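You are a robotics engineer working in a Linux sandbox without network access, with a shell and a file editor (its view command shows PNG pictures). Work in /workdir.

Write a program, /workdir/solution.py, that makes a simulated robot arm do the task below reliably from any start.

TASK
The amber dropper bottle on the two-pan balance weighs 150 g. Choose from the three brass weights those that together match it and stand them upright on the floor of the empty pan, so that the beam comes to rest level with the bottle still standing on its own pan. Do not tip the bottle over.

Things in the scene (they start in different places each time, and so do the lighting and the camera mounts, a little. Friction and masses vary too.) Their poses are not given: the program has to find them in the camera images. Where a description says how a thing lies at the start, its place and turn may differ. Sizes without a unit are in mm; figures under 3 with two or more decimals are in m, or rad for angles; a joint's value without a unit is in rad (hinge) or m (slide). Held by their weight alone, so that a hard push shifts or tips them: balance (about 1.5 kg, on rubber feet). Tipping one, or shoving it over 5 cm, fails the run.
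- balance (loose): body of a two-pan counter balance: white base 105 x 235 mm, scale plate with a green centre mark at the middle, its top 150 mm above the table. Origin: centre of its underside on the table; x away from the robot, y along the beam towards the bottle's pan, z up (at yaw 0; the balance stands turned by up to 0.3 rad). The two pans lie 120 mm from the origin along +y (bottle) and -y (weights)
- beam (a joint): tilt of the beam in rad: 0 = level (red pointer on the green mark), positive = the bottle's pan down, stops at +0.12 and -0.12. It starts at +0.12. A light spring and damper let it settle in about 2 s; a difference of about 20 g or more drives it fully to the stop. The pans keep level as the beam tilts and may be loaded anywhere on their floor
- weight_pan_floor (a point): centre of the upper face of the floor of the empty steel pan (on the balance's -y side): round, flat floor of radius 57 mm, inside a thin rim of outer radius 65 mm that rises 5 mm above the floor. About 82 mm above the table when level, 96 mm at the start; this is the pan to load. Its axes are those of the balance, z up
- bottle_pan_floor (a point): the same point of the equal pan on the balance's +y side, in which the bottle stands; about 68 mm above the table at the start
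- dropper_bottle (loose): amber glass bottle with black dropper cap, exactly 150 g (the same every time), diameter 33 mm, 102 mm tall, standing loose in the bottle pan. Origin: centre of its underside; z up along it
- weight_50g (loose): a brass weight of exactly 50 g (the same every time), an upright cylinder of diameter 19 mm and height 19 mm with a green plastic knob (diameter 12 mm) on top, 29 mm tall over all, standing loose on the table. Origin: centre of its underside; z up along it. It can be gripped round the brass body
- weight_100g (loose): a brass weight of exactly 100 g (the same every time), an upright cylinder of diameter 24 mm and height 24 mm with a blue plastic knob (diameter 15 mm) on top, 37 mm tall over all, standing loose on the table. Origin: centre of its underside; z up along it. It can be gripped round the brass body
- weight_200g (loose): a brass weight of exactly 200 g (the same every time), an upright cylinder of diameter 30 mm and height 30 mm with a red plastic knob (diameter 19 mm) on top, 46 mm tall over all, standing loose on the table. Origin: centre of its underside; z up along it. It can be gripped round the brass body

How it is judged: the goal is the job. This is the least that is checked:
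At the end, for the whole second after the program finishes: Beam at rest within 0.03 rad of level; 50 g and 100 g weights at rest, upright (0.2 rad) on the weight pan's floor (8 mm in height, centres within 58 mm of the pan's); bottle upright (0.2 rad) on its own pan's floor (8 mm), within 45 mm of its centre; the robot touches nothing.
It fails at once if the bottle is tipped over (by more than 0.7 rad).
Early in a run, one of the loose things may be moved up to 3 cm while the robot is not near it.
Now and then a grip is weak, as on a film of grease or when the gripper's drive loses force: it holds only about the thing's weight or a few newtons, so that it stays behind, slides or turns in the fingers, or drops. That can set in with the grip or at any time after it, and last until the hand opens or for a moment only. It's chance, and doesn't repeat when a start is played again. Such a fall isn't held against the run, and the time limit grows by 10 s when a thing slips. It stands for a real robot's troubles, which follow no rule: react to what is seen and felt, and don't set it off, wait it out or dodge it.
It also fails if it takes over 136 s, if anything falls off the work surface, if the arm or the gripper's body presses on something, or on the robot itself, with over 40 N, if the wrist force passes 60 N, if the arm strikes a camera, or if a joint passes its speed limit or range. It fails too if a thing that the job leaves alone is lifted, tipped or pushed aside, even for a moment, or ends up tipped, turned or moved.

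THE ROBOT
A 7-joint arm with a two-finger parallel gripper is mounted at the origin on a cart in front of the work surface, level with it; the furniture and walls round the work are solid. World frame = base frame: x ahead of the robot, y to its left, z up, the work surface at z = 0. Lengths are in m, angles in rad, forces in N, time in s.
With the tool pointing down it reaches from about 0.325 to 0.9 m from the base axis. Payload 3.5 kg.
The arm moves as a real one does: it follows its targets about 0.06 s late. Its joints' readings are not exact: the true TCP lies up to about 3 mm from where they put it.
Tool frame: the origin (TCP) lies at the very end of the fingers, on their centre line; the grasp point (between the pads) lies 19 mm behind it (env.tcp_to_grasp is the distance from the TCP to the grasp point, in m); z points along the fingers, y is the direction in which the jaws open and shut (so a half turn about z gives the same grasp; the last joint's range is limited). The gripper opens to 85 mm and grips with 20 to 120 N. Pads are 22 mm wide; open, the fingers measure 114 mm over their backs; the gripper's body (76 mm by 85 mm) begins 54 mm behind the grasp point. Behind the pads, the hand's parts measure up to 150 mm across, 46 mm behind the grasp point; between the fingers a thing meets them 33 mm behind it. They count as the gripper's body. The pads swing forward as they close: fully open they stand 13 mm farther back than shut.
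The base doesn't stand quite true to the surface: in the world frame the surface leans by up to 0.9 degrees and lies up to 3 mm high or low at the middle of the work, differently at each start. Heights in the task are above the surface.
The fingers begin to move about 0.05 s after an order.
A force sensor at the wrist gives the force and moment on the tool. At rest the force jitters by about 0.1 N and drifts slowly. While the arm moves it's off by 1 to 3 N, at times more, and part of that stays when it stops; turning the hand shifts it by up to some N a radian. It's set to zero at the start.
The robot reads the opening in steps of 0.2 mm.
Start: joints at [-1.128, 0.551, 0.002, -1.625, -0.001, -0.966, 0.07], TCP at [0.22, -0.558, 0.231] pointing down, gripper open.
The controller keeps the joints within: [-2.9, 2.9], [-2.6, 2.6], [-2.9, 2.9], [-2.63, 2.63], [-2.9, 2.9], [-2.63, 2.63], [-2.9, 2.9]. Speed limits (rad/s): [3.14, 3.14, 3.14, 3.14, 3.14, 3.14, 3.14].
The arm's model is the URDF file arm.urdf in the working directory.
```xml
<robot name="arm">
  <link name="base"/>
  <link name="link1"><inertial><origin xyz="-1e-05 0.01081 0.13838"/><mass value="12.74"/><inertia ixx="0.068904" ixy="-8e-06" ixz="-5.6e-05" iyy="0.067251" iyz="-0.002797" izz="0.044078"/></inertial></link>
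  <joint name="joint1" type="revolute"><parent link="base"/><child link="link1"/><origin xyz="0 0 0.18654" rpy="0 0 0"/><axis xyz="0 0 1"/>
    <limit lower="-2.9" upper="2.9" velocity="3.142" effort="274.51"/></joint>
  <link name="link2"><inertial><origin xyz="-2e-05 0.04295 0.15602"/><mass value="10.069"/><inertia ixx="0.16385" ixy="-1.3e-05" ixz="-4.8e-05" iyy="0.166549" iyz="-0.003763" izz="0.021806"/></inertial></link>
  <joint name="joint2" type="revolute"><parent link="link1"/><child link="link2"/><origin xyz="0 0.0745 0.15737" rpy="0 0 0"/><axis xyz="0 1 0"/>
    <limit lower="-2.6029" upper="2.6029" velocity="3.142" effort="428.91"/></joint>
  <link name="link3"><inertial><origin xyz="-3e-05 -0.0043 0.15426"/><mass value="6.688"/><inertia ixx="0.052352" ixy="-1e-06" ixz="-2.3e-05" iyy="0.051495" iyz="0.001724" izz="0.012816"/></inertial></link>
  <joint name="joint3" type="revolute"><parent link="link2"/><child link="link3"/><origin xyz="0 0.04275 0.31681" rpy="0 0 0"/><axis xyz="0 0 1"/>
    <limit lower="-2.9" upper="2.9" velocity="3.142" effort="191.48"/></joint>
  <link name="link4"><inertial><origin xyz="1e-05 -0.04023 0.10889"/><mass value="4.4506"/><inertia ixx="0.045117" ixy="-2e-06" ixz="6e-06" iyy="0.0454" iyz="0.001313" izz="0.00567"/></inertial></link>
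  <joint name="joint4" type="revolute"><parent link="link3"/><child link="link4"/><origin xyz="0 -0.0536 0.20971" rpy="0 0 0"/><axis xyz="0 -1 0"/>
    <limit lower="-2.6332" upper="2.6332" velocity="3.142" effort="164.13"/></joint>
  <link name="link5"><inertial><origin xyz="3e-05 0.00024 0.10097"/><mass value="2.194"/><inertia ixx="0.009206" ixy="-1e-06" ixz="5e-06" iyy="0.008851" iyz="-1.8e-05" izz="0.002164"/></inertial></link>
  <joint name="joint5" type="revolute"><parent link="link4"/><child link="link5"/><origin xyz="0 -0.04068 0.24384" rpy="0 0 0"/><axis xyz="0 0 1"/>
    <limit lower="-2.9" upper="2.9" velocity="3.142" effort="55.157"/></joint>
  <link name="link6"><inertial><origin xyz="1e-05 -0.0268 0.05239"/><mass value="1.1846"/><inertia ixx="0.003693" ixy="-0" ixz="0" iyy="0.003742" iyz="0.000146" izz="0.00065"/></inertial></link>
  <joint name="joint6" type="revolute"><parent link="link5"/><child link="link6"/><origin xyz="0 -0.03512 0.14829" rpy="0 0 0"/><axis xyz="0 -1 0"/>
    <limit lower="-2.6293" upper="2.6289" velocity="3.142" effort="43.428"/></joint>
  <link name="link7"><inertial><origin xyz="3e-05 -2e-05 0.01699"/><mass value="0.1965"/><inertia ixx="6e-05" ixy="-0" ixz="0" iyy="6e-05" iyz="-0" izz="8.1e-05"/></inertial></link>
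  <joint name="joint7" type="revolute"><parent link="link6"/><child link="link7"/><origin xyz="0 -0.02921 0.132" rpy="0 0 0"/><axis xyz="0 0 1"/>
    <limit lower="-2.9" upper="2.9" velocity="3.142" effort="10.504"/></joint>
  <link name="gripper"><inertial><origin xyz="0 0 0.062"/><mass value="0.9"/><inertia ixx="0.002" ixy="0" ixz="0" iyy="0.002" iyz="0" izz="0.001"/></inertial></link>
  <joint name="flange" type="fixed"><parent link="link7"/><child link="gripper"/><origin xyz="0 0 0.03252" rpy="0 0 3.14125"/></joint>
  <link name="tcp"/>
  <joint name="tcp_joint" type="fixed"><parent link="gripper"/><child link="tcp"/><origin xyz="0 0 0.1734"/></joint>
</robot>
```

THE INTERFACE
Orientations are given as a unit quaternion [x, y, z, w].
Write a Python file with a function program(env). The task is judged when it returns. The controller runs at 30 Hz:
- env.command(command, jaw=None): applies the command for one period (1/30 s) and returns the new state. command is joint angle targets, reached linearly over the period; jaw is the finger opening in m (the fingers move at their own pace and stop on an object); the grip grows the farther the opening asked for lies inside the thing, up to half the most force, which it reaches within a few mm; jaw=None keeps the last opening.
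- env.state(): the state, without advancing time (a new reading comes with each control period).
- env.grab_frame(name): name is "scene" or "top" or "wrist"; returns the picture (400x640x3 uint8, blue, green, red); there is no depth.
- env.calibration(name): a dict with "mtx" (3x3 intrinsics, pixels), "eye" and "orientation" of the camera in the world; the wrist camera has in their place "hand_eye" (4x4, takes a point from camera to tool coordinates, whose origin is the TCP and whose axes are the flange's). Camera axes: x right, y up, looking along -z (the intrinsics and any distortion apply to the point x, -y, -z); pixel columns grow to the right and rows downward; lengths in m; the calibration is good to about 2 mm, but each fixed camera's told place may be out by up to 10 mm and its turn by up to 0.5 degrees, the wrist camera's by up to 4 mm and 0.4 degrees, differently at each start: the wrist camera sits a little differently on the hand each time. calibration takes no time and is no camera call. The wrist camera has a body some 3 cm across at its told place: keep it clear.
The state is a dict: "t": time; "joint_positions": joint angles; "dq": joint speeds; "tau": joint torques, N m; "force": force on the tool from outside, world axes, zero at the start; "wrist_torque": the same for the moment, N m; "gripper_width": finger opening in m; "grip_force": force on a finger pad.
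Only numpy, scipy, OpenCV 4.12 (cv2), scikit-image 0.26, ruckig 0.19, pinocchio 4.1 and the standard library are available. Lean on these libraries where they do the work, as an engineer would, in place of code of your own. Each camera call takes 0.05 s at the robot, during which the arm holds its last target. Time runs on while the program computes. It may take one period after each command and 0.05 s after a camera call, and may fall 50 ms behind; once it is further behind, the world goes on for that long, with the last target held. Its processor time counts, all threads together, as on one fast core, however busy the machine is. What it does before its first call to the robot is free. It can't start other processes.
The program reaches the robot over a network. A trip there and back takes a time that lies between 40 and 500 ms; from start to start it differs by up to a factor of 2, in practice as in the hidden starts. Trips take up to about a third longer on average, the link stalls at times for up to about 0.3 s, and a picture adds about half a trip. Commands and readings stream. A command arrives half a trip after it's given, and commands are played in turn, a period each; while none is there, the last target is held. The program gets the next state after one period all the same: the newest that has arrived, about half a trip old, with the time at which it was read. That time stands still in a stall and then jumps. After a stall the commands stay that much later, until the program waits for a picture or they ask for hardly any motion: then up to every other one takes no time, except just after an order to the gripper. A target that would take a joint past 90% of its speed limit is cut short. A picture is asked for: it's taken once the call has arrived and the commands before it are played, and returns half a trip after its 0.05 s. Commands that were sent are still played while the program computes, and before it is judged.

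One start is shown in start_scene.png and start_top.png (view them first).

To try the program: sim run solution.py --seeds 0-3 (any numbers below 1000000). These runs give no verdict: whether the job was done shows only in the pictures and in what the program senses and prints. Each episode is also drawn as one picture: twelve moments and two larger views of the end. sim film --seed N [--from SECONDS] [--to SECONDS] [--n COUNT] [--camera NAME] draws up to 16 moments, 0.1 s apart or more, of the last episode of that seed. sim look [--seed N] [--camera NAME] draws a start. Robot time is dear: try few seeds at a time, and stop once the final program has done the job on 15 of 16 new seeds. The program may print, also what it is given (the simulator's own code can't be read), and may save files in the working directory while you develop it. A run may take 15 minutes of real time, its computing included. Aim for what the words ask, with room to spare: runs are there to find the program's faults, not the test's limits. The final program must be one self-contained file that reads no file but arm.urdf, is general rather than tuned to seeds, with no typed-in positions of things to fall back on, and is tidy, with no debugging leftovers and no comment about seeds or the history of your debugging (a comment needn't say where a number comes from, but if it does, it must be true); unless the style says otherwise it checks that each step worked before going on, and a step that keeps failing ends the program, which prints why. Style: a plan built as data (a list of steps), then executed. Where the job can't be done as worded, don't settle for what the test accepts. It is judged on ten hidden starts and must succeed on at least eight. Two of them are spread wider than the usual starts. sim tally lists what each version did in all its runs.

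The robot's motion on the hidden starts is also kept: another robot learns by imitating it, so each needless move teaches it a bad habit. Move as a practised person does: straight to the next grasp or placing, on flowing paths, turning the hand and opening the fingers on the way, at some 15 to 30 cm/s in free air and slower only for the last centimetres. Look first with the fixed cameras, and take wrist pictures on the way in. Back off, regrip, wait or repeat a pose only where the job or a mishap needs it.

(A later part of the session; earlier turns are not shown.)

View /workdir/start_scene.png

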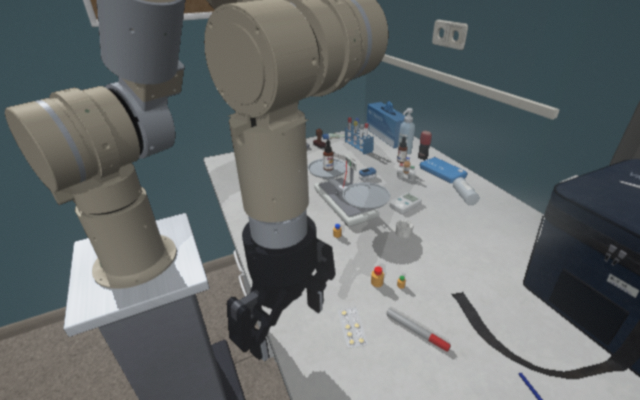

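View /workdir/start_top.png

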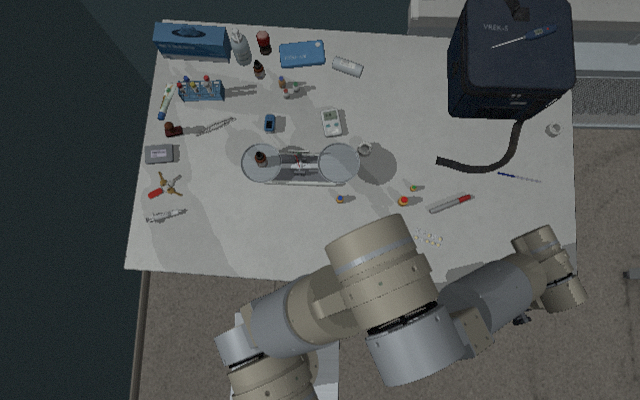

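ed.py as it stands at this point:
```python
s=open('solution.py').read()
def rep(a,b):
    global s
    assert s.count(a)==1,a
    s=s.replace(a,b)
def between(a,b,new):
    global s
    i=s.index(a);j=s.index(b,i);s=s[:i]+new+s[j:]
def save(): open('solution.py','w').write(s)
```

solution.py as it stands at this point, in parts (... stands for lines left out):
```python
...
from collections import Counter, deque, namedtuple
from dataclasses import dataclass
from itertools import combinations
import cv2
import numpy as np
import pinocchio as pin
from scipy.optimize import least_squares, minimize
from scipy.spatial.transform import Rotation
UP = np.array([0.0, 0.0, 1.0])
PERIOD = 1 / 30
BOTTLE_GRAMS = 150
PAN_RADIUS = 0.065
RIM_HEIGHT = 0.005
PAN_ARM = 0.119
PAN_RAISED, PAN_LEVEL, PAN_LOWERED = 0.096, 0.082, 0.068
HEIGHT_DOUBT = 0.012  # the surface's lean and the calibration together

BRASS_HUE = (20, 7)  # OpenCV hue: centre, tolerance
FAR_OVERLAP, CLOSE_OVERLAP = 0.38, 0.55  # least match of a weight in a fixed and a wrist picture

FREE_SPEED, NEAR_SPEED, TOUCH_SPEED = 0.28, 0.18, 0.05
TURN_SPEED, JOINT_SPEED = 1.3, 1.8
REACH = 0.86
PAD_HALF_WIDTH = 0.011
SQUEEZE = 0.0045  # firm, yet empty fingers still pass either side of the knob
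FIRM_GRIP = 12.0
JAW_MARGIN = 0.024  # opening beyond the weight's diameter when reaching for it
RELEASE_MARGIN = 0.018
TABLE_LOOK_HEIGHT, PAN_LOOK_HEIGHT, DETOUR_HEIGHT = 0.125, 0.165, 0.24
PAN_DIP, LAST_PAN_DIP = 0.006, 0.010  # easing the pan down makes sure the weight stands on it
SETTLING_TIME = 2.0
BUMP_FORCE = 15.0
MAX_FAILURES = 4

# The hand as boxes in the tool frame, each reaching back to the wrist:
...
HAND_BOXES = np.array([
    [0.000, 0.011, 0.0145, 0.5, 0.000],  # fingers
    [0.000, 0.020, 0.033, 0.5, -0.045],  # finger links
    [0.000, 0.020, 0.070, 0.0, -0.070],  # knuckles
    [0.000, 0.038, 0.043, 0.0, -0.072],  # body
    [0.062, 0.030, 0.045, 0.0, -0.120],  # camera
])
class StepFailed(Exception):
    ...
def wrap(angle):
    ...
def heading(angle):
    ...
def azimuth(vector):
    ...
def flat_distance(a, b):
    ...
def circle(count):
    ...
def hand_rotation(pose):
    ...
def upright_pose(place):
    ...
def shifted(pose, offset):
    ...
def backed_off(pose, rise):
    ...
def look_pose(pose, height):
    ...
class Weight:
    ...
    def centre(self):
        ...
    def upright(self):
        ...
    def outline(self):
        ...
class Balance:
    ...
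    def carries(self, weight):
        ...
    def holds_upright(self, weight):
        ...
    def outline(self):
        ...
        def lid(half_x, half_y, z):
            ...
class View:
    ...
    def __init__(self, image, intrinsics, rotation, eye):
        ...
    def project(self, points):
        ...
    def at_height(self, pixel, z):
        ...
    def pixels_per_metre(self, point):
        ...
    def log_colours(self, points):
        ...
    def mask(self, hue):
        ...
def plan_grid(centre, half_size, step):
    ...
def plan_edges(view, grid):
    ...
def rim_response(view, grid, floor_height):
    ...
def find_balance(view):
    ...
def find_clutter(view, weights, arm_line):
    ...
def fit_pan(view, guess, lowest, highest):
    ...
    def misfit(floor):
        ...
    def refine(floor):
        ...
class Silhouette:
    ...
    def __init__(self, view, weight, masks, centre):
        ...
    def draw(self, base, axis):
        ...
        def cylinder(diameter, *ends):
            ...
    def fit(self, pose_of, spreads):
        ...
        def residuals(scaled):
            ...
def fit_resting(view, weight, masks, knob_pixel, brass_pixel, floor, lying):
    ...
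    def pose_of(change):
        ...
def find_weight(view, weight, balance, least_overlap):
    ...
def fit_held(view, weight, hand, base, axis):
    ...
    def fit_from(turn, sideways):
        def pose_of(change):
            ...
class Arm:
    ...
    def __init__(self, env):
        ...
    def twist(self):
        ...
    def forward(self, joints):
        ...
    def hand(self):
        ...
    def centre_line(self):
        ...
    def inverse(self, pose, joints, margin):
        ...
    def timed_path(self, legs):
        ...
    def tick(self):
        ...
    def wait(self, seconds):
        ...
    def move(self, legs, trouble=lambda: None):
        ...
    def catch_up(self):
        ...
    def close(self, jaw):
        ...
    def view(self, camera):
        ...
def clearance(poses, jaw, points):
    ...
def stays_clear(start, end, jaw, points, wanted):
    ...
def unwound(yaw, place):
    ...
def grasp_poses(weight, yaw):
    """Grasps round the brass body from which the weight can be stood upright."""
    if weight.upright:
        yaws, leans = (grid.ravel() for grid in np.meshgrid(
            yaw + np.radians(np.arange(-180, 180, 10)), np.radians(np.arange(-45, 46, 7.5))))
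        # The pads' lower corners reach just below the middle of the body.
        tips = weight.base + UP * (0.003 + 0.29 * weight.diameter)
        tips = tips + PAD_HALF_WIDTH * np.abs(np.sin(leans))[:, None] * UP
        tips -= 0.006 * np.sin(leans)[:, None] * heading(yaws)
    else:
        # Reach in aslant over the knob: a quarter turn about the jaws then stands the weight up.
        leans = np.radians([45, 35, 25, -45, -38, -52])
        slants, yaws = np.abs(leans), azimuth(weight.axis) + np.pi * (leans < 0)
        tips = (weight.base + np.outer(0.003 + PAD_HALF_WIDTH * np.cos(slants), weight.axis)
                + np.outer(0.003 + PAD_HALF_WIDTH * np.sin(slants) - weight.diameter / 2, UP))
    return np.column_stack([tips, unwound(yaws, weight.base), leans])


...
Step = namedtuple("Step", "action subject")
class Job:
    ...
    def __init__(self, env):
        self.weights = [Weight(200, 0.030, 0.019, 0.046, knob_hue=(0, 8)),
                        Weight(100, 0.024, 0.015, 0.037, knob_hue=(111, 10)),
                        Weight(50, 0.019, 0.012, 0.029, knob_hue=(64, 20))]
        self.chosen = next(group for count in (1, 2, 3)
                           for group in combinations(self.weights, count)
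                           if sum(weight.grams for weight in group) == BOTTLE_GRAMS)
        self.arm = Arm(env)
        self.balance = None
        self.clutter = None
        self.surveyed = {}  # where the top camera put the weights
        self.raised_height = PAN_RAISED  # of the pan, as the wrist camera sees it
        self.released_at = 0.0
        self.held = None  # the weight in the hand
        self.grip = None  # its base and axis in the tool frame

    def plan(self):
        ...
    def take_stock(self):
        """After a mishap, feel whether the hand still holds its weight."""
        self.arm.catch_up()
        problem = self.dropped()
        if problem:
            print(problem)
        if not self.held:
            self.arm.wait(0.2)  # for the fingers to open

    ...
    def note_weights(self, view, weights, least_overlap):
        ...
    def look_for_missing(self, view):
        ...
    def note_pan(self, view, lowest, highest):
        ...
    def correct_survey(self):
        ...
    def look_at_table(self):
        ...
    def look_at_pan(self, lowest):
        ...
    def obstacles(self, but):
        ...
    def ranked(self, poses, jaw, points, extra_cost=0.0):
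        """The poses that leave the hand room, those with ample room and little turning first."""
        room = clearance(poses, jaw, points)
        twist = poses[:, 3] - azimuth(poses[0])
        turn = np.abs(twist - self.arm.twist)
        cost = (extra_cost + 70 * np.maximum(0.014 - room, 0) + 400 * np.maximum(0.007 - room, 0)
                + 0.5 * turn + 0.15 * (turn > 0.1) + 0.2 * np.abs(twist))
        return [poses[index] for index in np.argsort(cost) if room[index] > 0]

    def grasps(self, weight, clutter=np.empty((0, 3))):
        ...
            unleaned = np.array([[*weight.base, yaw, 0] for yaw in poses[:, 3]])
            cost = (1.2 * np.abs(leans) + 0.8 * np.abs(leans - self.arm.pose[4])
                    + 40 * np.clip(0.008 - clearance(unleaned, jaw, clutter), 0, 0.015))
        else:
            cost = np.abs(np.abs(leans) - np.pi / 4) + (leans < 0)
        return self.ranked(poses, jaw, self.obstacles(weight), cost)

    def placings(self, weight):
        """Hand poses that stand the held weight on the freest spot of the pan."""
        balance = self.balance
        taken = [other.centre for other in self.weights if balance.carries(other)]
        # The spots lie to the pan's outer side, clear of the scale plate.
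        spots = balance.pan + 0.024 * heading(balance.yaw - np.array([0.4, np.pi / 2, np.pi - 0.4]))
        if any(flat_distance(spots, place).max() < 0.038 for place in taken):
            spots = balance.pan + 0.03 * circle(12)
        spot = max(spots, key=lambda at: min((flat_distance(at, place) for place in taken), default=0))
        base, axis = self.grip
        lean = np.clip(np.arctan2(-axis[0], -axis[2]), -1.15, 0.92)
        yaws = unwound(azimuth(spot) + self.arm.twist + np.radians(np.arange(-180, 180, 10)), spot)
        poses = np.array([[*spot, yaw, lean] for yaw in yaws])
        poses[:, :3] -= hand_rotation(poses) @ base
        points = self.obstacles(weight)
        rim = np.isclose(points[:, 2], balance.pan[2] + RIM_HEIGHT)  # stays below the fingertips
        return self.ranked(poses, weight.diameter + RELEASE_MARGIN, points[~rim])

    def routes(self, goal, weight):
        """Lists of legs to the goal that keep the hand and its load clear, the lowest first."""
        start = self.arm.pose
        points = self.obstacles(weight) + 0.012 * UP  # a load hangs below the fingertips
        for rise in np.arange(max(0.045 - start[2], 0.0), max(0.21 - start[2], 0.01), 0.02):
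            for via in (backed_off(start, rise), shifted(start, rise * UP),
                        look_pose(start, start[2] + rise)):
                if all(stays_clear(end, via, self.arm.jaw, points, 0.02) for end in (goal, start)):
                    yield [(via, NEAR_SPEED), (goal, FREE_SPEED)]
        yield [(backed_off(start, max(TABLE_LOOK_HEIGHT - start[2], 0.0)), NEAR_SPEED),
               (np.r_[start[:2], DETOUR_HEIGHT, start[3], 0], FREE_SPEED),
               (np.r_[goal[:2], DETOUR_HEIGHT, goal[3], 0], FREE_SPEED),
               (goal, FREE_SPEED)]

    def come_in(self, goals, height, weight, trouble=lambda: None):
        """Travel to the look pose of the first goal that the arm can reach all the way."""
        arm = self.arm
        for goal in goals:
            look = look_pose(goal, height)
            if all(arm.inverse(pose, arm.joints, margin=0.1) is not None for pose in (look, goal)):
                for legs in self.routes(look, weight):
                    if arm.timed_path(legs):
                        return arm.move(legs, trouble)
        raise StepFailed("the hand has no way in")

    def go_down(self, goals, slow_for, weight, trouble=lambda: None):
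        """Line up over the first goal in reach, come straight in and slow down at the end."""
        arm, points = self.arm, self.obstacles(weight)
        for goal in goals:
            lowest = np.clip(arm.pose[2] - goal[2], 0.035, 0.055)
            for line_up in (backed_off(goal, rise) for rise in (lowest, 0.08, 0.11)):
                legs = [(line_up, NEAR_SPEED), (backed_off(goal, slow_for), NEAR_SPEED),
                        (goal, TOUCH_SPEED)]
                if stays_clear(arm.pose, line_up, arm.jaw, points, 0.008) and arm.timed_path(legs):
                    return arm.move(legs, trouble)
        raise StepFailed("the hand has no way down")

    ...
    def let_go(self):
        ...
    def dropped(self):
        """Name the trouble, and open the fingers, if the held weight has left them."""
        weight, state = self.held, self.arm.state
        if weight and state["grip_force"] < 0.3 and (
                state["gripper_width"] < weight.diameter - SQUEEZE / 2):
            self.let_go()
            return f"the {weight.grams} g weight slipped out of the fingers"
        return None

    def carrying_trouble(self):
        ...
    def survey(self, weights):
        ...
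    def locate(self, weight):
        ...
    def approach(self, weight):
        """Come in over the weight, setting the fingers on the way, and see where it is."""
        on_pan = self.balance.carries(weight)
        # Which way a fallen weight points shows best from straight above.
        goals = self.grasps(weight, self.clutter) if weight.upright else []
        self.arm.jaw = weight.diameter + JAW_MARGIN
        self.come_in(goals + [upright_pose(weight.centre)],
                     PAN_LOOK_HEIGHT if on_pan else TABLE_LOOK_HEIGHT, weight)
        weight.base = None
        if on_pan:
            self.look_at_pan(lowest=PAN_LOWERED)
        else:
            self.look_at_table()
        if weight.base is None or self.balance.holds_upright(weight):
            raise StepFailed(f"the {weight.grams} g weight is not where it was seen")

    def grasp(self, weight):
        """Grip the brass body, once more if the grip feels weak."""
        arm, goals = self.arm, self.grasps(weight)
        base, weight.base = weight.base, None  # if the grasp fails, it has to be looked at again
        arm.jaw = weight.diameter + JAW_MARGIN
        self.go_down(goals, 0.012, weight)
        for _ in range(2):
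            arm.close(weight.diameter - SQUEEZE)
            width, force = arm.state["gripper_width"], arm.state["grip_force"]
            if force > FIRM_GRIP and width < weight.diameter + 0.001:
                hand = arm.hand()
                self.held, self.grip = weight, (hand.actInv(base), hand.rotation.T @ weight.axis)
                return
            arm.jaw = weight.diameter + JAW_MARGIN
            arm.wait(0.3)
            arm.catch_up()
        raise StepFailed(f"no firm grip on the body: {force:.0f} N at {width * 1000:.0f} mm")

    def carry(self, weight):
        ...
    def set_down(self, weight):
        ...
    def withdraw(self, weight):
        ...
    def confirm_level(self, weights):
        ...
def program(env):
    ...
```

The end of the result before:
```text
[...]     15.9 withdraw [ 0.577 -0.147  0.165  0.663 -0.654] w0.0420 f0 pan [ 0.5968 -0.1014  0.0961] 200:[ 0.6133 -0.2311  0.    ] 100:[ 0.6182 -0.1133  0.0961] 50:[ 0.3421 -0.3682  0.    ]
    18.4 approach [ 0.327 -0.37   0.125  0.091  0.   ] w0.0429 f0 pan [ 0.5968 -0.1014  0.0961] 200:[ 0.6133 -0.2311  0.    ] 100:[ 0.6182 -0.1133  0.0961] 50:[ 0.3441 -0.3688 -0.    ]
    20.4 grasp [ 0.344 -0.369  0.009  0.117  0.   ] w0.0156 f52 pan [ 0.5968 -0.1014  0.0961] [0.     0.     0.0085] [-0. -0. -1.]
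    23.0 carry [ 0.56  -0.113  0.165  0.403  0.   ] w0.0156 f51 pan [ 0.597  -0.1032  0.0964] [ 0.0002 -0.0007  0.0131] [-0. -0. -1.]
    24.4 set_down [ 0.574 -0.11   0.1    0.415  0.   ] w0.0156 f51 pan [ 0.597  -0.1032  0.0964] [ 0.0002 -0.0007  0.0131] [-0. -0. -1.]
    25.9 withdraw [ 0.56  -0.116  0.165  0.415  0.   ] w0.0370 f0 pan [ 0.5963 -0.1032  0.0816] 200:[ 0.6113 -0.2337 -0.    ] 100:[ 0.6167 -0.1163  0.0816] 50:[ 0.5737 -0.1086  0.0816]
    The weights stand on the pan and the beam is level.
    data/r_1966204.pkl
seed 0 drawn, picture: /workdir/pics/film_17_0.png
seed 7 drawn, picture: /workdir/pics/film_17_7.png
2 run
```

```bash
cd /workdir; python3 - <<'E'
from ed import *
between("    def routes(","    def come_in(",'''    def routes(self, goal, weight):
        """Lists of legs to the goal that keep the hand and its load clear, the most direct first."""
        points = self.obstacles(weight) + 0.012 * UP  # a load hangs below the fingertips

        def rising_from(start):
            for rise in np.arange(max(0.045 - start[2], 0.0), max(0.21 - start[2], 0.01), 0.02):
                for via in (backed_off(start, rise), shifted(start, rise * UP)):
                    if all(stays_clear(end, via, self.arm.jaw, points, 0.02) for end in (goal, start)):
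                        yield [(via, NEAR_SPEED), (goal, FREE_SPEED)]

        start = self.arm.pose
        yield from rising_from(start)
        way_back = [(pose, NEAR_SPEED) for pose in self.way_down[::-1] if pose[2] > start[2]]
        if way_back:
            start = way_back[-1][0]
            yield from (way_back + legs for legs in rising_from(start))
        yield way_back + [(np.r_[end[:2], DETOUR_HEIGHT, end[3], 0], FREE_SPEED)
                          for end in (start, goal)] + [(goal, FREE_SPEED)]

''')
rep("""                    if arm.timed_path(legs):
                        return""","""                    if arm.timed_path(legs):
                        self.way_down = []
                        return""")
rep("""and arm.timed_path(legs):
                    return""","""and arm.timed_path(legs):
                    self.way_down = [arm.pose, line_up]
                    return""")
rep("        self.released_at = 0.0\n","        self.way_down = []  # the poses through which the hand came down to where it is\n        self.released_at = 0.0\n")
rep("""            arm.wait(0.3)
            arm.catch_up()
""","""            arm.catch_up()
            if not EMPTY_GRIP < force <= FIRM_GRIP:
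                break
""")
rep("FIRM_GRIP = 12.0","EMPTY_GRIP, FIRM_GRIP = 0.3, 12.0")
rep('state["grip_force"] < 0.3','state["grip_force"] < EMPTY_GRIP')
save()
E
OMP_NUM_THREADS=1 python3 off.py | grep -E 'FAIL|^[0-9]+ [0-9.]+$' | sed 's/ q1.*FAIL//'; sim film --seed 7 --from 3.2 --to 6.5 --n 12 --camera wrist; cat solution.py devtail.py > dev.py; sim run dev.py --seeds 0
```

```text
115 9.6s v0.7 grasp the hand has no way down d=0.327 [ 0.32 -0.17  0.01] ax-3.1 [0.6  0.01 0.1 ]
123 9.1s v0.8 grasp the hand has no way down d=0.187 [ 0.37 -0.11  0.01] ax2.3 [ 0.55 -0.17  0.1 ]
129 9.3s v1.4 grasp the hand has no way down d=0.133 [ 0.44 -0.12  0.01] ax-1.1 [ 0.56 -0.16  0.1 ]
134 9.3s v0.6 grasp the hand has no way down d=0.323 [ 0.34 -0.32  0.01] ax2.6 [ 0.63 -0.18  0.1 ]
140 9.1s v0.8 grasp the hand has no way down d=0.339 [ 0.66 -0.39  0.01] ax-0.8 [ 0.44 -0.13  0.1 ]
146 9.2s v0.7 grasp the hand has no way down d=0.127 [ 0.66 -0.15  0.01] ax2.0 [ 0.55 -0.08  0.1 ]
6 0.128741165000001
picture: /workdir/pics/part_0_7.png
seed 0: ran (18.27 s, 0.52 s of it while the program computed)
  peaks (forces smoothed over 0.04 s; joint_speed as a share of its limit): {'wrist_N': 8.93, 'joint_speed': 0.49}
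  printed:
    0.5 survey [ 0.221 -0.558  0.231 -1.195  0.   ] w0.0855 f0 pan [ 0.494 -0.146  0.096] 200:[ 0.5413 -0.2493  0.    ] 100:[ 0.4818 -0.2382 -0.    ] 50:[ 0.4231 -0.1619  0.    ]
    3.6 approach [ 0.48  -0.251  0.125 -1.682  0.27 ] w0.0481 f0 pan [ 0.4896 -0.1366  0.096 ] 200:[ 0.537  -0.2398  0.    ] 100:[ 0.4757 -0.2296  0.    ] 50:[ 0.4188 -0.1525  0.    ]
    5.8 grasp [ 0.476 -0.227  0.014 -1.65   0.393] w0.0213 f59 pan [ 0.4896 -0.1366  0.096 ] [ 0.0075 -0.      0.0122] [-0.3827  0.     -0.9239]
    8.2 carry [ 0.508 -0.157  0.165 -1.495  0.393] w0.0213 f59 pan [ 0.4863 -0.1408  0.0982] [0.007  0.0019 0.011 ] [-0.3827  0.     -0.9239]
    9.7 set_down [ 0.506 -0.154  0.105 -1.495  0.393] w0.0213 f59 pan [ 0.4863 -0.1408  0.0982] [0.007  0.0019 0.011 ] [-0.3827  0.     -0.9239]
    11.3 withdraw [ 0.507 -0.164  0.165 -1.495  0.393] w0.0420 f0 pan [ 0.4886 -0.1425  0.1009] 200:[ 0.5352 -0.2441  0.    ] 100:[ 0.5058 -0.1585  0.1009] 50:[ 0.4188 -0.1525  0.    ]
    13.5 approach [ 0.411 -0.16   0.125 -2.404  0.27 ] w0.0429 f0 pan [ 0.4886 -0.1425  0.1009] 200:[ 0.5386 -0.2432  0.    ] 100:[ 0.5058 -0.1585  0.1009] 50:[ 0.4274 -0.1422 -0.    ]
    16.5 grasp [ 0.43  -0.139  0.016 -2.355  0.785] w0.0158 f59 pan [ 0.4886 -0.1425  0.1009] [ 0.0145 -0.      0.0085] [-0.7071  0.     -0.7071]
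    16.5 carry [ 0.43  -0.139  0.016 -2.355  0.785] w0.0158 f59 pan [ 0.4886 -0.1425  0.1009] [ 0.0145 -0.      0.0085] [-0.7071  0.     -0.7071]
    carry: the hand has no way in
    16.5 carry [ 0.43  -0.139  0.016 -2.355  0.785] w0.0158 f59 pan [ 0.4886 -0.1425  0.1009] [ 0.0145 -0.      0.0085] [-0.7071  0.     -0.7071]
    carry: the hand has no way in
    16.5 carry [ 0.43  -0.139  0.016 -2.355  0.785] w0.0158 f59 pan [ 0.4886 -0.1425  0.1009] [ 0.0145 -0.      0.0085] [-0.7071  0.     -0.7071]
    carry: the hand has no way in
    16.5 carry [ 0.43  -0.139  0.016 -2.355  0.785] w0.0158 f59 pan [ 0.4886 -0.1425  0.1009] [ 0.0145 -0.      0.0085] [-0.7071  0.     -0.7071]
    carry: the hand has no way in
    Giving up: carry keeps failing.
    data/r_2121319.pkl
seed 0 drawn, picture: /workdir/pics/film_18_0.png
1 run
```

View /workdir/pics/part_0_7.png

```bash
cd /workdir; cat > t3.py <<'E'
from solution import *
import pickle
np.set_printoptions(precision=2,suppress=True,linewidth=200)
r,l=pickle.load(open('data/r_2121319.pkl','rb'))
class E:
    def state(s): return l[-1][2]
j=Job(E());a=j.arm;print(a.joints);a.pose=np.array([0.43,-0.139,0.016,-2.355,0.785])
j.balance=Balance(np.array([.4886,-.1425,.1]),-.3,0.);w=j.weights[2];j.weights[1].base=np.array([.5058,-.1585,.1]);j.weights[1].axis=UP
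j.grip=np.array([.0145,0,.0085]),np.array([-.7071,0,-.7071])
for g in j.placings(w):
    lk=look_pose(g,.165);print(g,a.inverse(g,a.joints,-1),a.inverse(lk,a.joints,-1),[bool(a.timed_path(x))*1 for x in j.routes(lk,w)])
E
python3 t3.py
```

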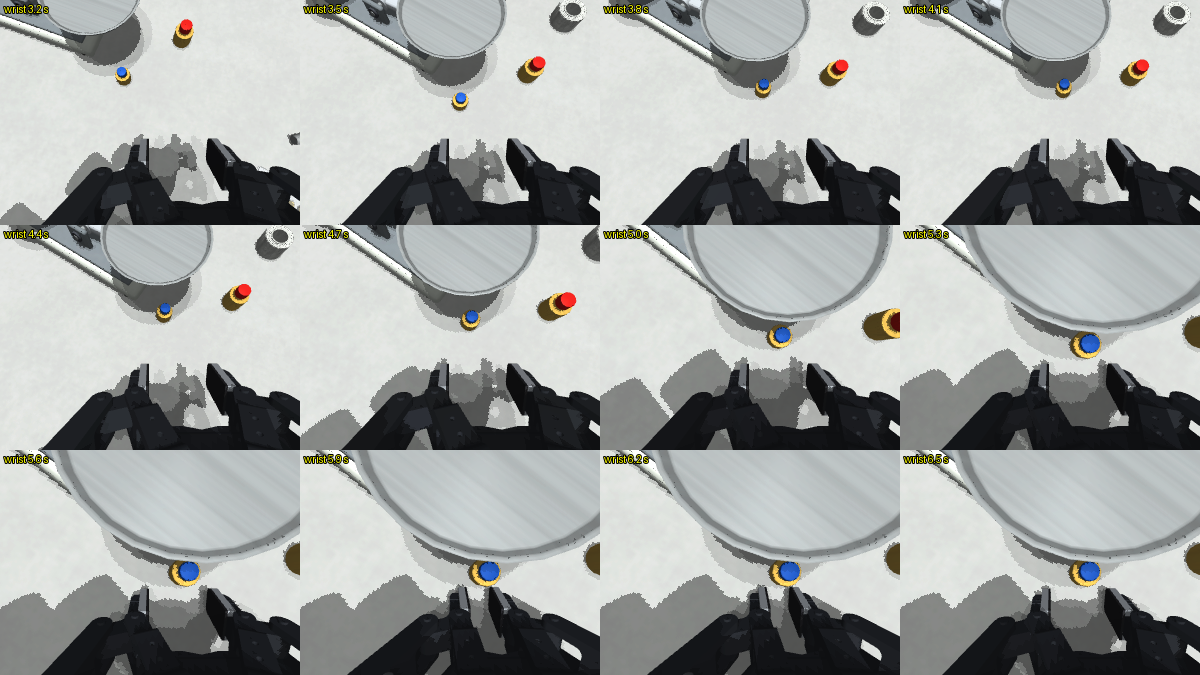

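```text
[-1.51  0.96  1.04 -2.49 -0.    0.01  1.6 ]
[ 0.47 -0.14  0.12 -3.04  0.79] [-0.98  0.61  0.74 -2.76 -0.    0.79  2.56] [-0.97  0.28  0.76 -2.62 -0.    0.2   2.77] [0, 0, 0, 0, 0, 0, 0]
[ 0.47 -0.15  0.12 -3.22  0.79] [-0.6   0.65  0.37 -2.73 -0.    0.96  2.83] [-0.56  0.32  0.34 -2.56 -0.    0.26  2.94] [0, 0, 0, 0, 0, 0, 0]
[ 0.47 -0.14  0.12 -2.87  0.79] [-1.27  0.61  1.03 -2.74 -0.    0.57  2.37] [-1.28  0.3   1.11 -2.64 -0.    0.12  2.62] [0, 0, 0, 0, 0, 0, 0]
[ 0.47 -0.15  0.12 -3.39  0.79] [-0.12  0.77 -0.09 -2.65 -0.    1.07  3.23] [-0.14  0.4  -0.07 -2.48 -0.    0.3   3.19] [0, 0, 0, 0, 0, 0, 0]
[ 0.47 -0.14  0.12 -2.69  0.79] [-1.46  0.66  1.22 -2.68 -0.    0.33  2.2 ] [-1.48  0.35  1.33 -2.61 -0.   -0.    2.46] [0, 0, 0, 0, 0, 0, 0]
[ 0.47 -0.15  0.12  2.37  0.79] None None [1, 1, 1, 1, 1]
[ 0.47 -0.15  0.12  2.54  0.79] None [ 0.42  0.63 -0.55 -2.37 -0.    0.24  3.77] [1, 1, 1, 1, 1]
[ 0.47 -0.15  0.12  2.72  0.79] [ 0.31  1.01 -0.5  -2.57 -0.    1.07  3.75] [ 0.19  0.52 -0.37 -2.42 -0.    0.29  3.49] [1, 1, 1, 1, 0]
[ 0.47 -0.15  0.12  2.19  0.79] None None [1, 1, 1, 1, 1]
[ 0.47 -0.14  0.12 -2.52  0.79] [-1.58  0.71  1.32 -2.59 -0.    0.08  2.03] [-1.57  0.41  1.42 -2.54 -0.   -0.15  2.28] [0, 0, 0, 0, 0, 0, 1]
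[ 0.47 -0.15  0.12  2.02  0.79] None None [1, 1, 1, 1, 1]
[ 0.47 -0.15  0.12  1.84  0.79] None None [1, 1, 1, 1, 1]
```

```bash
cd /workdir; python3 - <<'E'
from ed import *
between("    def placings(","        poses[:, :3] -= hand_rotation",'''    def placings(self, weight):
        """Hand poses that stand the held weight on a free spot of the pan."""
        balance = self.balance
        # The two best spots lie side by side, a little away from the scale plate.
        best = balance.pan + 0.024 * heading(balance.yaw - np.array([0.4, np.pi - 0.4]))
        spots = np.vstack([best, balance.pan + 0.034 * circle(12)])
        costs = np.r_[0.0, 0.2, np.full(12, 0.6)]
        for other in filter(balance.carries, self.weights):
            free = flat_distance(spots, other.centre) > 0.038
            spots, costs = spots[free], costs[free]
        base, axis = self.grip
        lean = np.clip(np.arctan2(-axis[0], -axis[2]), -1.15, 0.92)
        yaws = unwound(azimuth(balance.pan) + self.arm.twist + TURNS, balance.pan)
        poses = np.array([[*spot, yaw, lean] for spot in spots for yaw in yaws])
''')
rep("        return self.ranked(poses, weight.diameter + RELEASE_MARGIN, points[~rim])","        jaw = weight.diameter + RELEASE_MARGIN\n        return self.ranked(poses, jaw, points[~rim], np.repeat(costs, len(yaws)))")
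rep("yaw + np.radians(np.arange(-180, 180, 10)), np.radians(np.arange(-45, 46, 7.5))))","yaw + TURNS, LEANS))")
rep("np.meshgrid(\n            yaw","np.meshgrid(yaw")
rep("REACH = 0.86\n","REACH = 0.86\nTURNS = np.radians(np.arange(-180, 180, 10))\nLEANS = np.radians(np.linspace(-45, 45, 13))\n")
rep("twist = poses[:, 3] - azimuth(poses[0])","twist = poses[:, 3] - azimuth(poses.mean(axis=0))")
rep("TABLE_LOOK_HEIGHT, PAN_LOOK_HEIGHT, DETOUR_HEIGHT = 0.125, 0.165, 0.24","TABLE_LOOK_HEIGHT, RIM_LOOK_HEIGHT, PAN_LOOK_HEIGHT = 0.085, 0.125, 0.165\nDETOUR_HEIGHT = 0.24")
rep("""        self.come_in(goals + [upright_pose(weight.centre)],
                     PAN_LOOK_HEIGHT if on_pan else TABLE_LOOK_HEIGHT, weight)
""","""        self.come_in(goals + [upright_pose(weight.centre)], height, weight)
""")
rep("""        on_pan = self.balance.carries(weight)
""","""        on_pan = self.balance.carries(weight)
        beside = flat_distance(self.balance.outline(), weight.base).min() < 0.09
        height = PAN_LOOK_HEIGHT if on_pan else RIM_LOOK_HEIGHT if beside else TABLE_LOOK_HEIGHT
""")
save()
E
sed -i 's/for g in j.placings(w):/for g in j.placings(w)[:60:5]:/' t3.py; python3 t3.py
OMP_NUM_THREADS=1 python3 off.py | grep -E 'FAIL|^[0-9]+ [0-9.]+$' | sed 's/ q1.*FAIL//'; cat solution.py devtail.py > dev.py; sim run dev.py --seeds 0
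cat > drop.py <<'E'
DONE=[0]
def HOOK(j):
    n,s,_=CUR
    if n=='carry' and s.held and (DONE[0] or s.arm.pose[2]>0.11) and DONE[0]<8:
        DONE[0]+=1; return s.held.diameter+.001
    if DONE[0]: DONE[0]=99
    return j
E
cat dev.py drop.py > devdrop.py; sim run devdrop.py --seeds 8,9,12
```

```text
[-1.51  0.96  1.04 -2.49 -0.    0.01  1.6 ]
[ 0.46 -0.12  0.12 -2.33  0.79] [-1.59  0.76  1.36 -2.53 -0.   -0.11  1.9 ] [-1.59  0.46  1.47 -2.5  -0.   -0.28  2.13] [1, 1, 1, 1, 1, 1]
[ 0.47 -0.15  0.12 -3.2   0.79] [-0.65  0.64  0.41 -2.74 -0.    0.95  2.8 ] [-0.61  0.31  0.38 -2.57 -0.    0.26  2.92] [0, 0, 0, 0, 0, 0, 0]
[ 0.46 -0.16  0.12 -2.85  0.79] [-1.37  0.62  1.09 -2.73 -0.    0.51  2.32] [-1.38  0.31  1.19 -2.64 -0.    0.09  2.58] [0, 0, 0, 0, 0, 0, 0]
[ 0.48 -0.11  0.12 -2.68  0.79] [-1.35  0.64  1.18 -2.71 -0.    0.4   2.24] [-1.37  0.33  1.29 -2.63 -0.    0.04  2.51] [0, 0, 0, 0, 0, 0]
[ 0.46 -0.14  0.12 -1.8   0.79] [-1.49  0.84  1.22 -2.16 -0.   -0.74  1.44] [-1.45  0.58  1.25 -2.2  -0.   -0.75  1.55] [1, 1, 1, 1, 1, 1]
[ 0.46 -0.14  0.12 -2.5   0.79] [-1.6   0.71  1.34 -2.61 -0.    0.07  2.02] [-1.61  0.41  1.47 -2.57 -0.   -0.15  2.28] [0, 0, 0, 0, 0, 0, 1]
[ 0.49 -0.11  0.12 -2.68  0.79] [-1.31  0.64  1.15 -2.67 -0.    0.39  2.26] [-1.29  0.34  1.21 -2.58 -0.    0.02  2.5 ] [0, 0, 0, 0, 0]
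[ 0.46 -0.13  0.12 -3.37  0.79] [-0.03  0.81 -0.14 -2.67 -0.    1.12  3.29] [-0.06  0.41 -0.11 -2.5  -0.    0.32  3.23] [0, 0, 0, 0, 0, 0, 0]
[ 0.48 -0.11  0.12 -3.02  0.79] [-0.82  0.61  0.65 -2.76 -0.    0.85  2.63] [-0.8   0.28  0.65 -2.61 -0.    0.23  2.81] [0, 0, 0, 0, 0, 0]
[ 0.49 -0.11  0.12 -3.37  0.79] [ 0.13  0.83 -0.25 -2.59 -0.    1.03  3.41] [ 0.07  0.45 -0.19 -2.43 -0.    0.28  3.3 ] [0, 0, 0, 0, 0, 0]
[ 0.47 -0.15  0.12  2.39  0.79] None None [1, 1, 1, 1, 1]
[ 0.47 -0.12  0.12  2.21  0.79] None None [1, 1, 1, 1, 1]
115 9.5s v0.7 grasp the hand has no way down d=0.327 [ 0.32 -0.17  0.01] ax-3.1 [0.6  0.01 0.1 ]
123 8.9s v0.8 grasp the hand has no way down d=0.187 [ 0.37 -0.11  0.01] ax2.3 [ 0.55 -0.17  0.1 ]
129 9.3s v1.4 grasp the hand has no way down d=0.133 [ 0.44 -0.12  0.01] ax-1.1 [ 0.56 -0.16  0.1 ]
134 9.2s v0.6 grasp the hand has no way down d=0.323 [ 0.34 -0.32  0.01] ax2.6 [ 0.63 -0.18  0.1 ]
140 9.1s v0.8 grasp the hand has no way down d=0.339 [ 0.66 -0.39  0.01] ax-0.8 [ 0.44 -0.13  0.1 ]
146 9.1s v0.7 grasp the hand has no way down d=0.127 [ 0.66 -0.15  0.01] ax2.0 [ 0.55 -0.08  0.1 ]
6 0.10343468499999986
seed 0: ran (25.67 s, 1.02 s of it while the program computed)
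  peaks (forces smoothed over 0.04 s; joint_speed as a share of its limit): {'wrist_N': 8.73, 'joint_speed': 0.49}
  printed:
    0.5 survey [ 0.221 -0.558  0.231 -1.195  0.   ] w0.0855 f0 pan [ 0.494 -0.146  0.096] 200:[ 0.5413 -0.2493  0.    ] 100:[ 0.4818 -0.2382 -0.    ] 50:[ 0.4231 -0.1619  0.    ]
    3.5 approach [ 0.48  -0.251  0.125 -1.682  0.27 ] w0.0481 f0 pan [ 0.4906 -0.1396  0.0947] 200:[ 0.5369 -0.24    0.    ] 100:[ 0.4757 -0.2296  0.    ] 50:[ 0.4187 -0.1526  0.    ]
    5.7 grasp [ 0.476 -0.228  0.013 -1.65   0.262] w0.0213 f60 pan [ 0.4906 -0.1396  0.0947] [ 0.0048 -0.      0.012 ] [-0.2588  0.     -0.9659]
    8.0 carry [ 0.509 -0.154  0.165 -1.48   0.262] w0.0211 f59 pan [ 0.4864 -0.1409  0.0973] [0.0049 0.0017 0.0135] [-0.2588  0.     -0.9659]
    9.4 set_down [ 0.506 -0.155  0.106 -1.468  0.262] w0.0211 f59 pan [ 0.4864 -0.1409  0.0973] [0.0049 0.0017 0.0135] [-0.2588  0.     -0.9659]
    11.0 withdraw [ 0.506 -0.156  0.165 -1.468  0.262] w0.0420 f0 pan [ 0.4874 -0.1412  0.0987] 200:[ 0.5355 -0.2437  0.    ] 100:[ 0.5057 -0.1578  0.0987] 50:[ 0.4187 -0.1526  0.    ]
    13.2 approach [ 0.411 -0.16   0.125 -2.392  0.27 ] w0.0429 f0 pan [ 0.4874 -0.1412  0.0987] 200:[ 0.5395 -0.2424  0.    ] 100:[ 0.5057 -0.1578  0.0987] 50:[ 0.4278 -0.1415 -0.    ]
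    16.2 grasp [ 0.431 -0.138  0.016 -2.34   0.785] w0.0160 f59 pan [ 0.4874 -0.1412  0.0987] [ 0.0145 -0.      0.0085] [-0.7071  0.     -0.7071]
    18.8 carry [ 0.45  -0.133  0.165 -2.311  0.55 ] w0.0158 f59 pan [ 0.4899 -0.1411  0.0985] [0.0128 0.002  0.0033] [-0.7997  0.     -0.6004]
    20.9 set_down [ 0.465 -0.122  0.101 -2.305  0.92 ] w0.0158 f59 pan [ 0.4899 -0.1411  0.0985] [0.0128 0.002  0.0033] [-0.7997  0.     -0.6004]
    22.9 withdraw [ 0.449 -0.14   0.165 -2.305  0.55 ] w0.0370 f0 pan [ 0.488  -0.1412  0.0828] 200:[ 0.538  -0.2434  0.    ] 100:[ 0.5101 -0.1578  0.0828] 50:[ 0.4631 -0.1215  0.0828]
    The weights stand on the pan and the beam is level.
    data/r_2121319.pkl
seed 0 drawn, picture: /workdir/pics/film_19_0.png
1 run
seed 8: ran (41.91 s, 0.65 s of it while the program computed)
  peaks (forces smoothed over 0.04 s; joint_speed as a share of its limit): {'wrist_N': 6.28, 'joint_speed': 0.17}
  printed:
    1.6 survey [ 0.219 -0.555  0.229 -1.195  0.   ] w0.0855 f0 pan [ 0.544 -0.058  0.096] 200:[ 0.5448 -0.3304  0.    ] 100:[ 0.6063 -0.2391 -0.    ]
    4.9 approach [ 0.592 -0.234  0.085 -0.377  0.   ] w0.0481 f0 pan [ 0.5418 -0.0488  0.096 ] 200:[ 0.5426 -0.3212  0.    ] 100:[ 0.6046 -0.2285  0.    ]
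    6.9 grasp [ 0.605 -0.229  0.01  -0.362  0.   ] w0.0213 f59 pan [ 0.5418 -0.0488  0.096 ] [ 0.   -0.    0.01] [-0. -0. -1.]
    8.8 carry [ 0.55  -0.052  0.165 -0.091  0.   ] w0.0195 f0 pan [ 0.5418 -0.0488  0.096 ] [ 0.   -0.    0.01] [-0. -0. -1.]
    carry: the 100 g weight slipped out of the fingers
    14.7 approach [ 0.557 -0.296  0.085 -0.489  0.   ] w0.0481 f0 pan [ 0.5431 -0.0487  0.094 ] 200:[ 0.5421 -0.322   0.    ] 50:[ 0.4304 -0.2648  0.    ]
    approach: the 100 g weight is not where it was seen
    23.2 approach [ 0.557 -0.296  0.085 -0.489  0.   ] w0.0481 f0 pan [ 0.5431 -0.0487  0.094 ] 200:[ 0.5422 -0.3223 -0.    ] 50:[ 0.4313 -0.2624  0.    ]
    approach: the 100 g weight is not where it was seen
    31.8 approach [ 0.557 -0.296  0.085 -0.489  0.   ] w0.0481 f0 pan [ 0.5431 -0.0487  0.094 ] 200:[ 0.5424 -0.3224  0.    ] 50:[ 0.4309 -0.2626  0.    ]
    approach: the 100 g weight is not where it was seen
    40.3 approach [ 0.557 -0.296  0.085 -0.489  0.   ] w0.0481 f0 pan [ 0.5431 -0.0487  0.094 ] 200:[ 0.5419 -0.3227  0.    ] 50:[ 0.4311 -0.2623  0.    ]
    approach: the 100 g weight is not where it was seen
    Giving up: approach keeps failing.
    data/r_1918058.pkl
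seed 9: ran (18.76 s, 0.14 s of it while the program computed)
  peaks (forces smoothed over 0.04 s; joint_speed as a share of its limit): {'wrist_N': 6.37, 'joint_speed': 0.18}
  printed:
    1.2 survey [ 0.219 -0.554  0.224 -1.196  0.   ] w0.0855 f0 pan [0.532 0.006 0.096] 200:[ 0.6113 -0.3737  0.    ] 100:[ 0.6388 -0.2866 -0.    ]
    4.1 approach [ 0.625 -0.28   0.085 -0.422  0.   ] w0.0481 f0 pan [0.5196 0.0029 0.096 ] 200:[ 0.5991 -0.3781  0.    ] 100:[ 0.6265 -0.2897  0.    ]
    6.0 grasp [ 0.626 -0.29   0.01  -0.434  0.   ] w0.0213 f60 pan [0.5196 0.0029 0.096 ] [ 0.   -0.    0.01] [-0. -0. -1.]
    8.0 carry [ 0.528 -0.003  0.165  0.005  0.   ] w0.0195 f0 pan [0.5196 0.0029 0.096 ] [ 0.   -0.    0.01] [-0. -0. -1.]
    carry: the 100 g weight slipped out of the fingers
    11.5 approach [ 0.577 -0.115  0.125 -0.196  0.   ] w0.0481 f0 pan [0.52   0.0038 0.0941] 200:[ 0.5991 -0.3781  0.    ] 100:[ 0.5891 -0.1302  0.012 ]LYING
    11.5 grasp [ 0.577 -0.115  0.125 -0.196  0.   ] w0.0481 f0 pan [0.52   0.0038 0.0941] [ 0.   -0.    0.01] [-0. -0. -1.]
    grasp: the hand has no way down
    13.4 approach [ 0.576 -0.115  0.125 -0.197  0.   ] w0.0481 f0 pan [0.52   0.0038 0.0941] 200:[ 0.5991 -0.3781  0.    ] 100:[ 0.5882 -0.1304  0.012 ]LYING
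    13.4 grasp [ 0.576 -0.115  0.125 -0.197  0.   ] w0.0481 f0 pan [0.52   0.0038 0.0941] [ 0.   -0.    0.01] [-0. -0. -1.]
    grasp: the hand has no way down
    15.3 approach [ 0.576 -0.115  0.125 -0.197  0.   ] w0.0481 f0 pan [0.52   0.0038 0.0941] 200:[ 0.5991 -0.3781  0.    ] 100:[ 0.5883 -0.1297  0.012 ]LYING
    15.3 grasp [ 0.576 -0.115  0.125 -0.197  0.   ] w0.0481 f0 pan [0.52   0.0038 0.0941] [ 0.   -0.    0.01] [-0. -0. -1.]
    grasp: the hand has no way down
    17.3 approach [ 0.576 -0.115  0.125 -0.197  0.   ] w0.0481 f0 pan [0.52   0.0038 0.0941] 200:[ 0.5991 -0.3781  0.    ] 100:[ 0.5884 -0.1296  0.012 ]LYING
    17.3 grasp [ 0.576 -0.115  0.125 -0.197  0.   ] w0.0481 f0 pan [0.52   0.0038 0.0941] [ 0.   -0.    0.01] [-0. -0. -1.]
    grasp: the hand has no way down
    Giving up: grasp keeps failing.
    data/r_2004304.pkl
seed 12: ran (53.48 s, 0.9 s of it while the program computed)
  peaks (forces smoothed over 0.04 s; joint_speed as a share of its limit): {'wrist_N': 9.21, 'joint_speed': 0.37}
  printed:
    1.2 survey [ 0.22  -0.555  0.229 -1.195  0.   ] w0.0855 f0 pan [0.42  0.072 0.096] 200:[ 0.5745 -0.2633  0.    ] 100:[ 0.5416 -0.3334  0.    ] 50:[ 0.4623 -0.3479  0.    ]
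    4.0 approach [ 0.529 -0.326  0.085 -0.553  0.   ] w0.0481 f0 pan [0.4204 0.0728 0.096 ] 200:[ 0.575  -0.2625  0.    ] 100:[ 0.542  -0.3361  0.    ] 50:[ 0.4623 -0.3479  0.    ]
    5.8 grasp [ 0.542 -0.336  0.01  -0.556  0.   ] w0.0217 f59 pan [0.4204 0.0728 0.096 ] [ 0.   -0.    0.01] [-0. -0. -1.]
    8.2 carry [0.428 0.047 0.163 0.154 0.   ] w0.0201 f0 pan [0.4204 0.0728 0.096 ] [ 0.   -0.    0.01] [-0. -0. -1.]
    carry: the 100 g weight slipped out of the fingers
    11.6 approach [ 0.47  -0.035  0.125 -1.053  0.262] w0.0481 f0 pan [0.4267 0.0688 0.094 ] 200:[ 0.575  -0.2625  0.    ] 100:[ 0.4637 -0.02    0.    ] 50:[ 0.4623 -0.3479  0.    ]
    13.7 grasp [ 0.463 -0.019  0.013 -1.022  0.262] w0.0213 f60 pan [0.4267 0.0688 0.094 ] [ 0.0048 -0.      0.012 ] [-0.2588  0.     -0.9659]
    14.9 carry [ 0.471 -0.021  0.134 -0.976  0.262] w0.0195 f0 pan [0.4267 0.0688 0.094 ] [ 0.0048 -0.      0.012 ] [-0.2588  0.     -0.9659]
    carry: the 100 g weight slipped out of the fingers
    17.2 approach [ 0.472 -0.036  0.125 -0.983  0.262] w0.0481 f0 pan [0.4267 0.0688 0.094 ] 200:[ 0.575  -0.2625  0.    ] 100:[ 0.4645 -0.0235  0.    ] 50:[ 0.4623 -0.3479  0.    ]
    19.3 grasp [ 0.464 -0.022  0.013 -0.958  0.262] w0.0213 f60 pan [0.4267 0.0688 0.094 ] [ 0.0048 -0.      0.012 ] [-0.2588  0.     -0.9659]
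    21.5 carry [ 0.445  0.055  0.165 -0.75   0.262] w0.0211 f59 pan [0.4268 0.0674 0.0944] [0.0052 0.0003 0.0111] [-0.2588  0.     -0.9659]
    22.9 set_down [ 0.445  0.055  0.1   -0.717  0.262] w0.0211 f59 pan [0.4268 0.0674 0.0944] [0.0052 0.0003 0.0111] [-0.2588  0.     -0.9659]
    24.4 withdraw [ 0.446  0.053  0.165 -0.717  0.262] w0.0420 f0 pan [0.4266 0.0677 0.0935] 200:[ 0.575  -0.2625  0.    ] 100:[0.4442 0.0556 0.0935] 50:[ 0.4623 -0.3479  0.    ]
    27.2 approach [ 0.461 -0.333  0.085 -1.48   0.   ] w0.0429 f0 pan [0.4266 0.0677 0.0935] 200:[ 0.5786 -0.2626  0.    ] 100:[0.4442 0.0556 0.0935] 50:[ 0.4817 -0.3368 -0.    ]
    29.1 grasp [ 0.482 -0.337  0.009 -1.465  0.   ] w0.0162 f60 pan [0.4266 0.0677 0.0935] [ 0.     -0.      0.0085] [-0.  0. -1.]
    32.6 carry [ 0.391  0.074  0.165 -0.697  0.   ] w0.0162 f59 pan [0.4265 0.0675 0.0934] [0.0001 0.0005 0.0057] [-0.  0. -1.]
    34.1 set_down [ 0.403  0.064  0.089 -0.726  0.   ] w0.0162 f59 pan [0.4265 0.0675 0.0934] [0.0001 0.0005 0.0057] [-0.  0. -1.]
    35.7 withdraw [ 0.392  0.074  0.165 -0.726  0.   ] w0.0370 f0 pan [0.4272 0.0666 0.0803] 200:[ 0.5786 -0.2626  0.    ] 100:[0.4467 0.0541 0.0934] 50:[0.4031 0.0641 0.0803]
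    confirm_level: not all the weights stand on the pan
    40.2 approach [0.481 0.174 0.125 0.347 0.   ] w0.0481 f3 pan [0.4278 0.0666 0.0813] 200:[ 0.5786 -0.2626  0.    ] 50:[0.4036 0.0642 0.0813]
    approach: the 100 g weight is not where it was seen
    44.3 approach [0.49  0.174 0.125 0.34  0.   ] w0.0481 f3 pan [0.4278 0.0666 0.0813] 200:[ 0.5786 -0.2626  0.    ] 50:[0.4036 0.0642 0.0813]
    approach: the 100 g weight is not where it was seen
    49.3 approach [0.5   0.172 0.125 0.331 0.   ] w0.0481 f0 pan [0.4278 0.0666 0.0813] 200:[ 0.5786 -0.2626  0.    ] 50:[0.4036 0.0642 0.0813]
    approach: the 100 g weight is not where it was seen
    51.9 approach [0.489 0.171 0.125 0.337 0.   ] w0.0481 f2 pan [0.4278 0.0666 0.0813] 200:[ 0.5786 -0.2626  0.    ] 50:[0.4036 0.0642 0.0813]
    approach: the 100 g weight is not where it was seen
    Giving up: approach keeps failing.
    data/r_1730359.pkl
seed 8 drawn, picture: /workdir/pics/film_22_8.png
seed 9 drawn, picture: /workdir/pics/film_22_9.png
seed 12 drawn, picture: /workdir/pics/film_22_12.png
3 run
```

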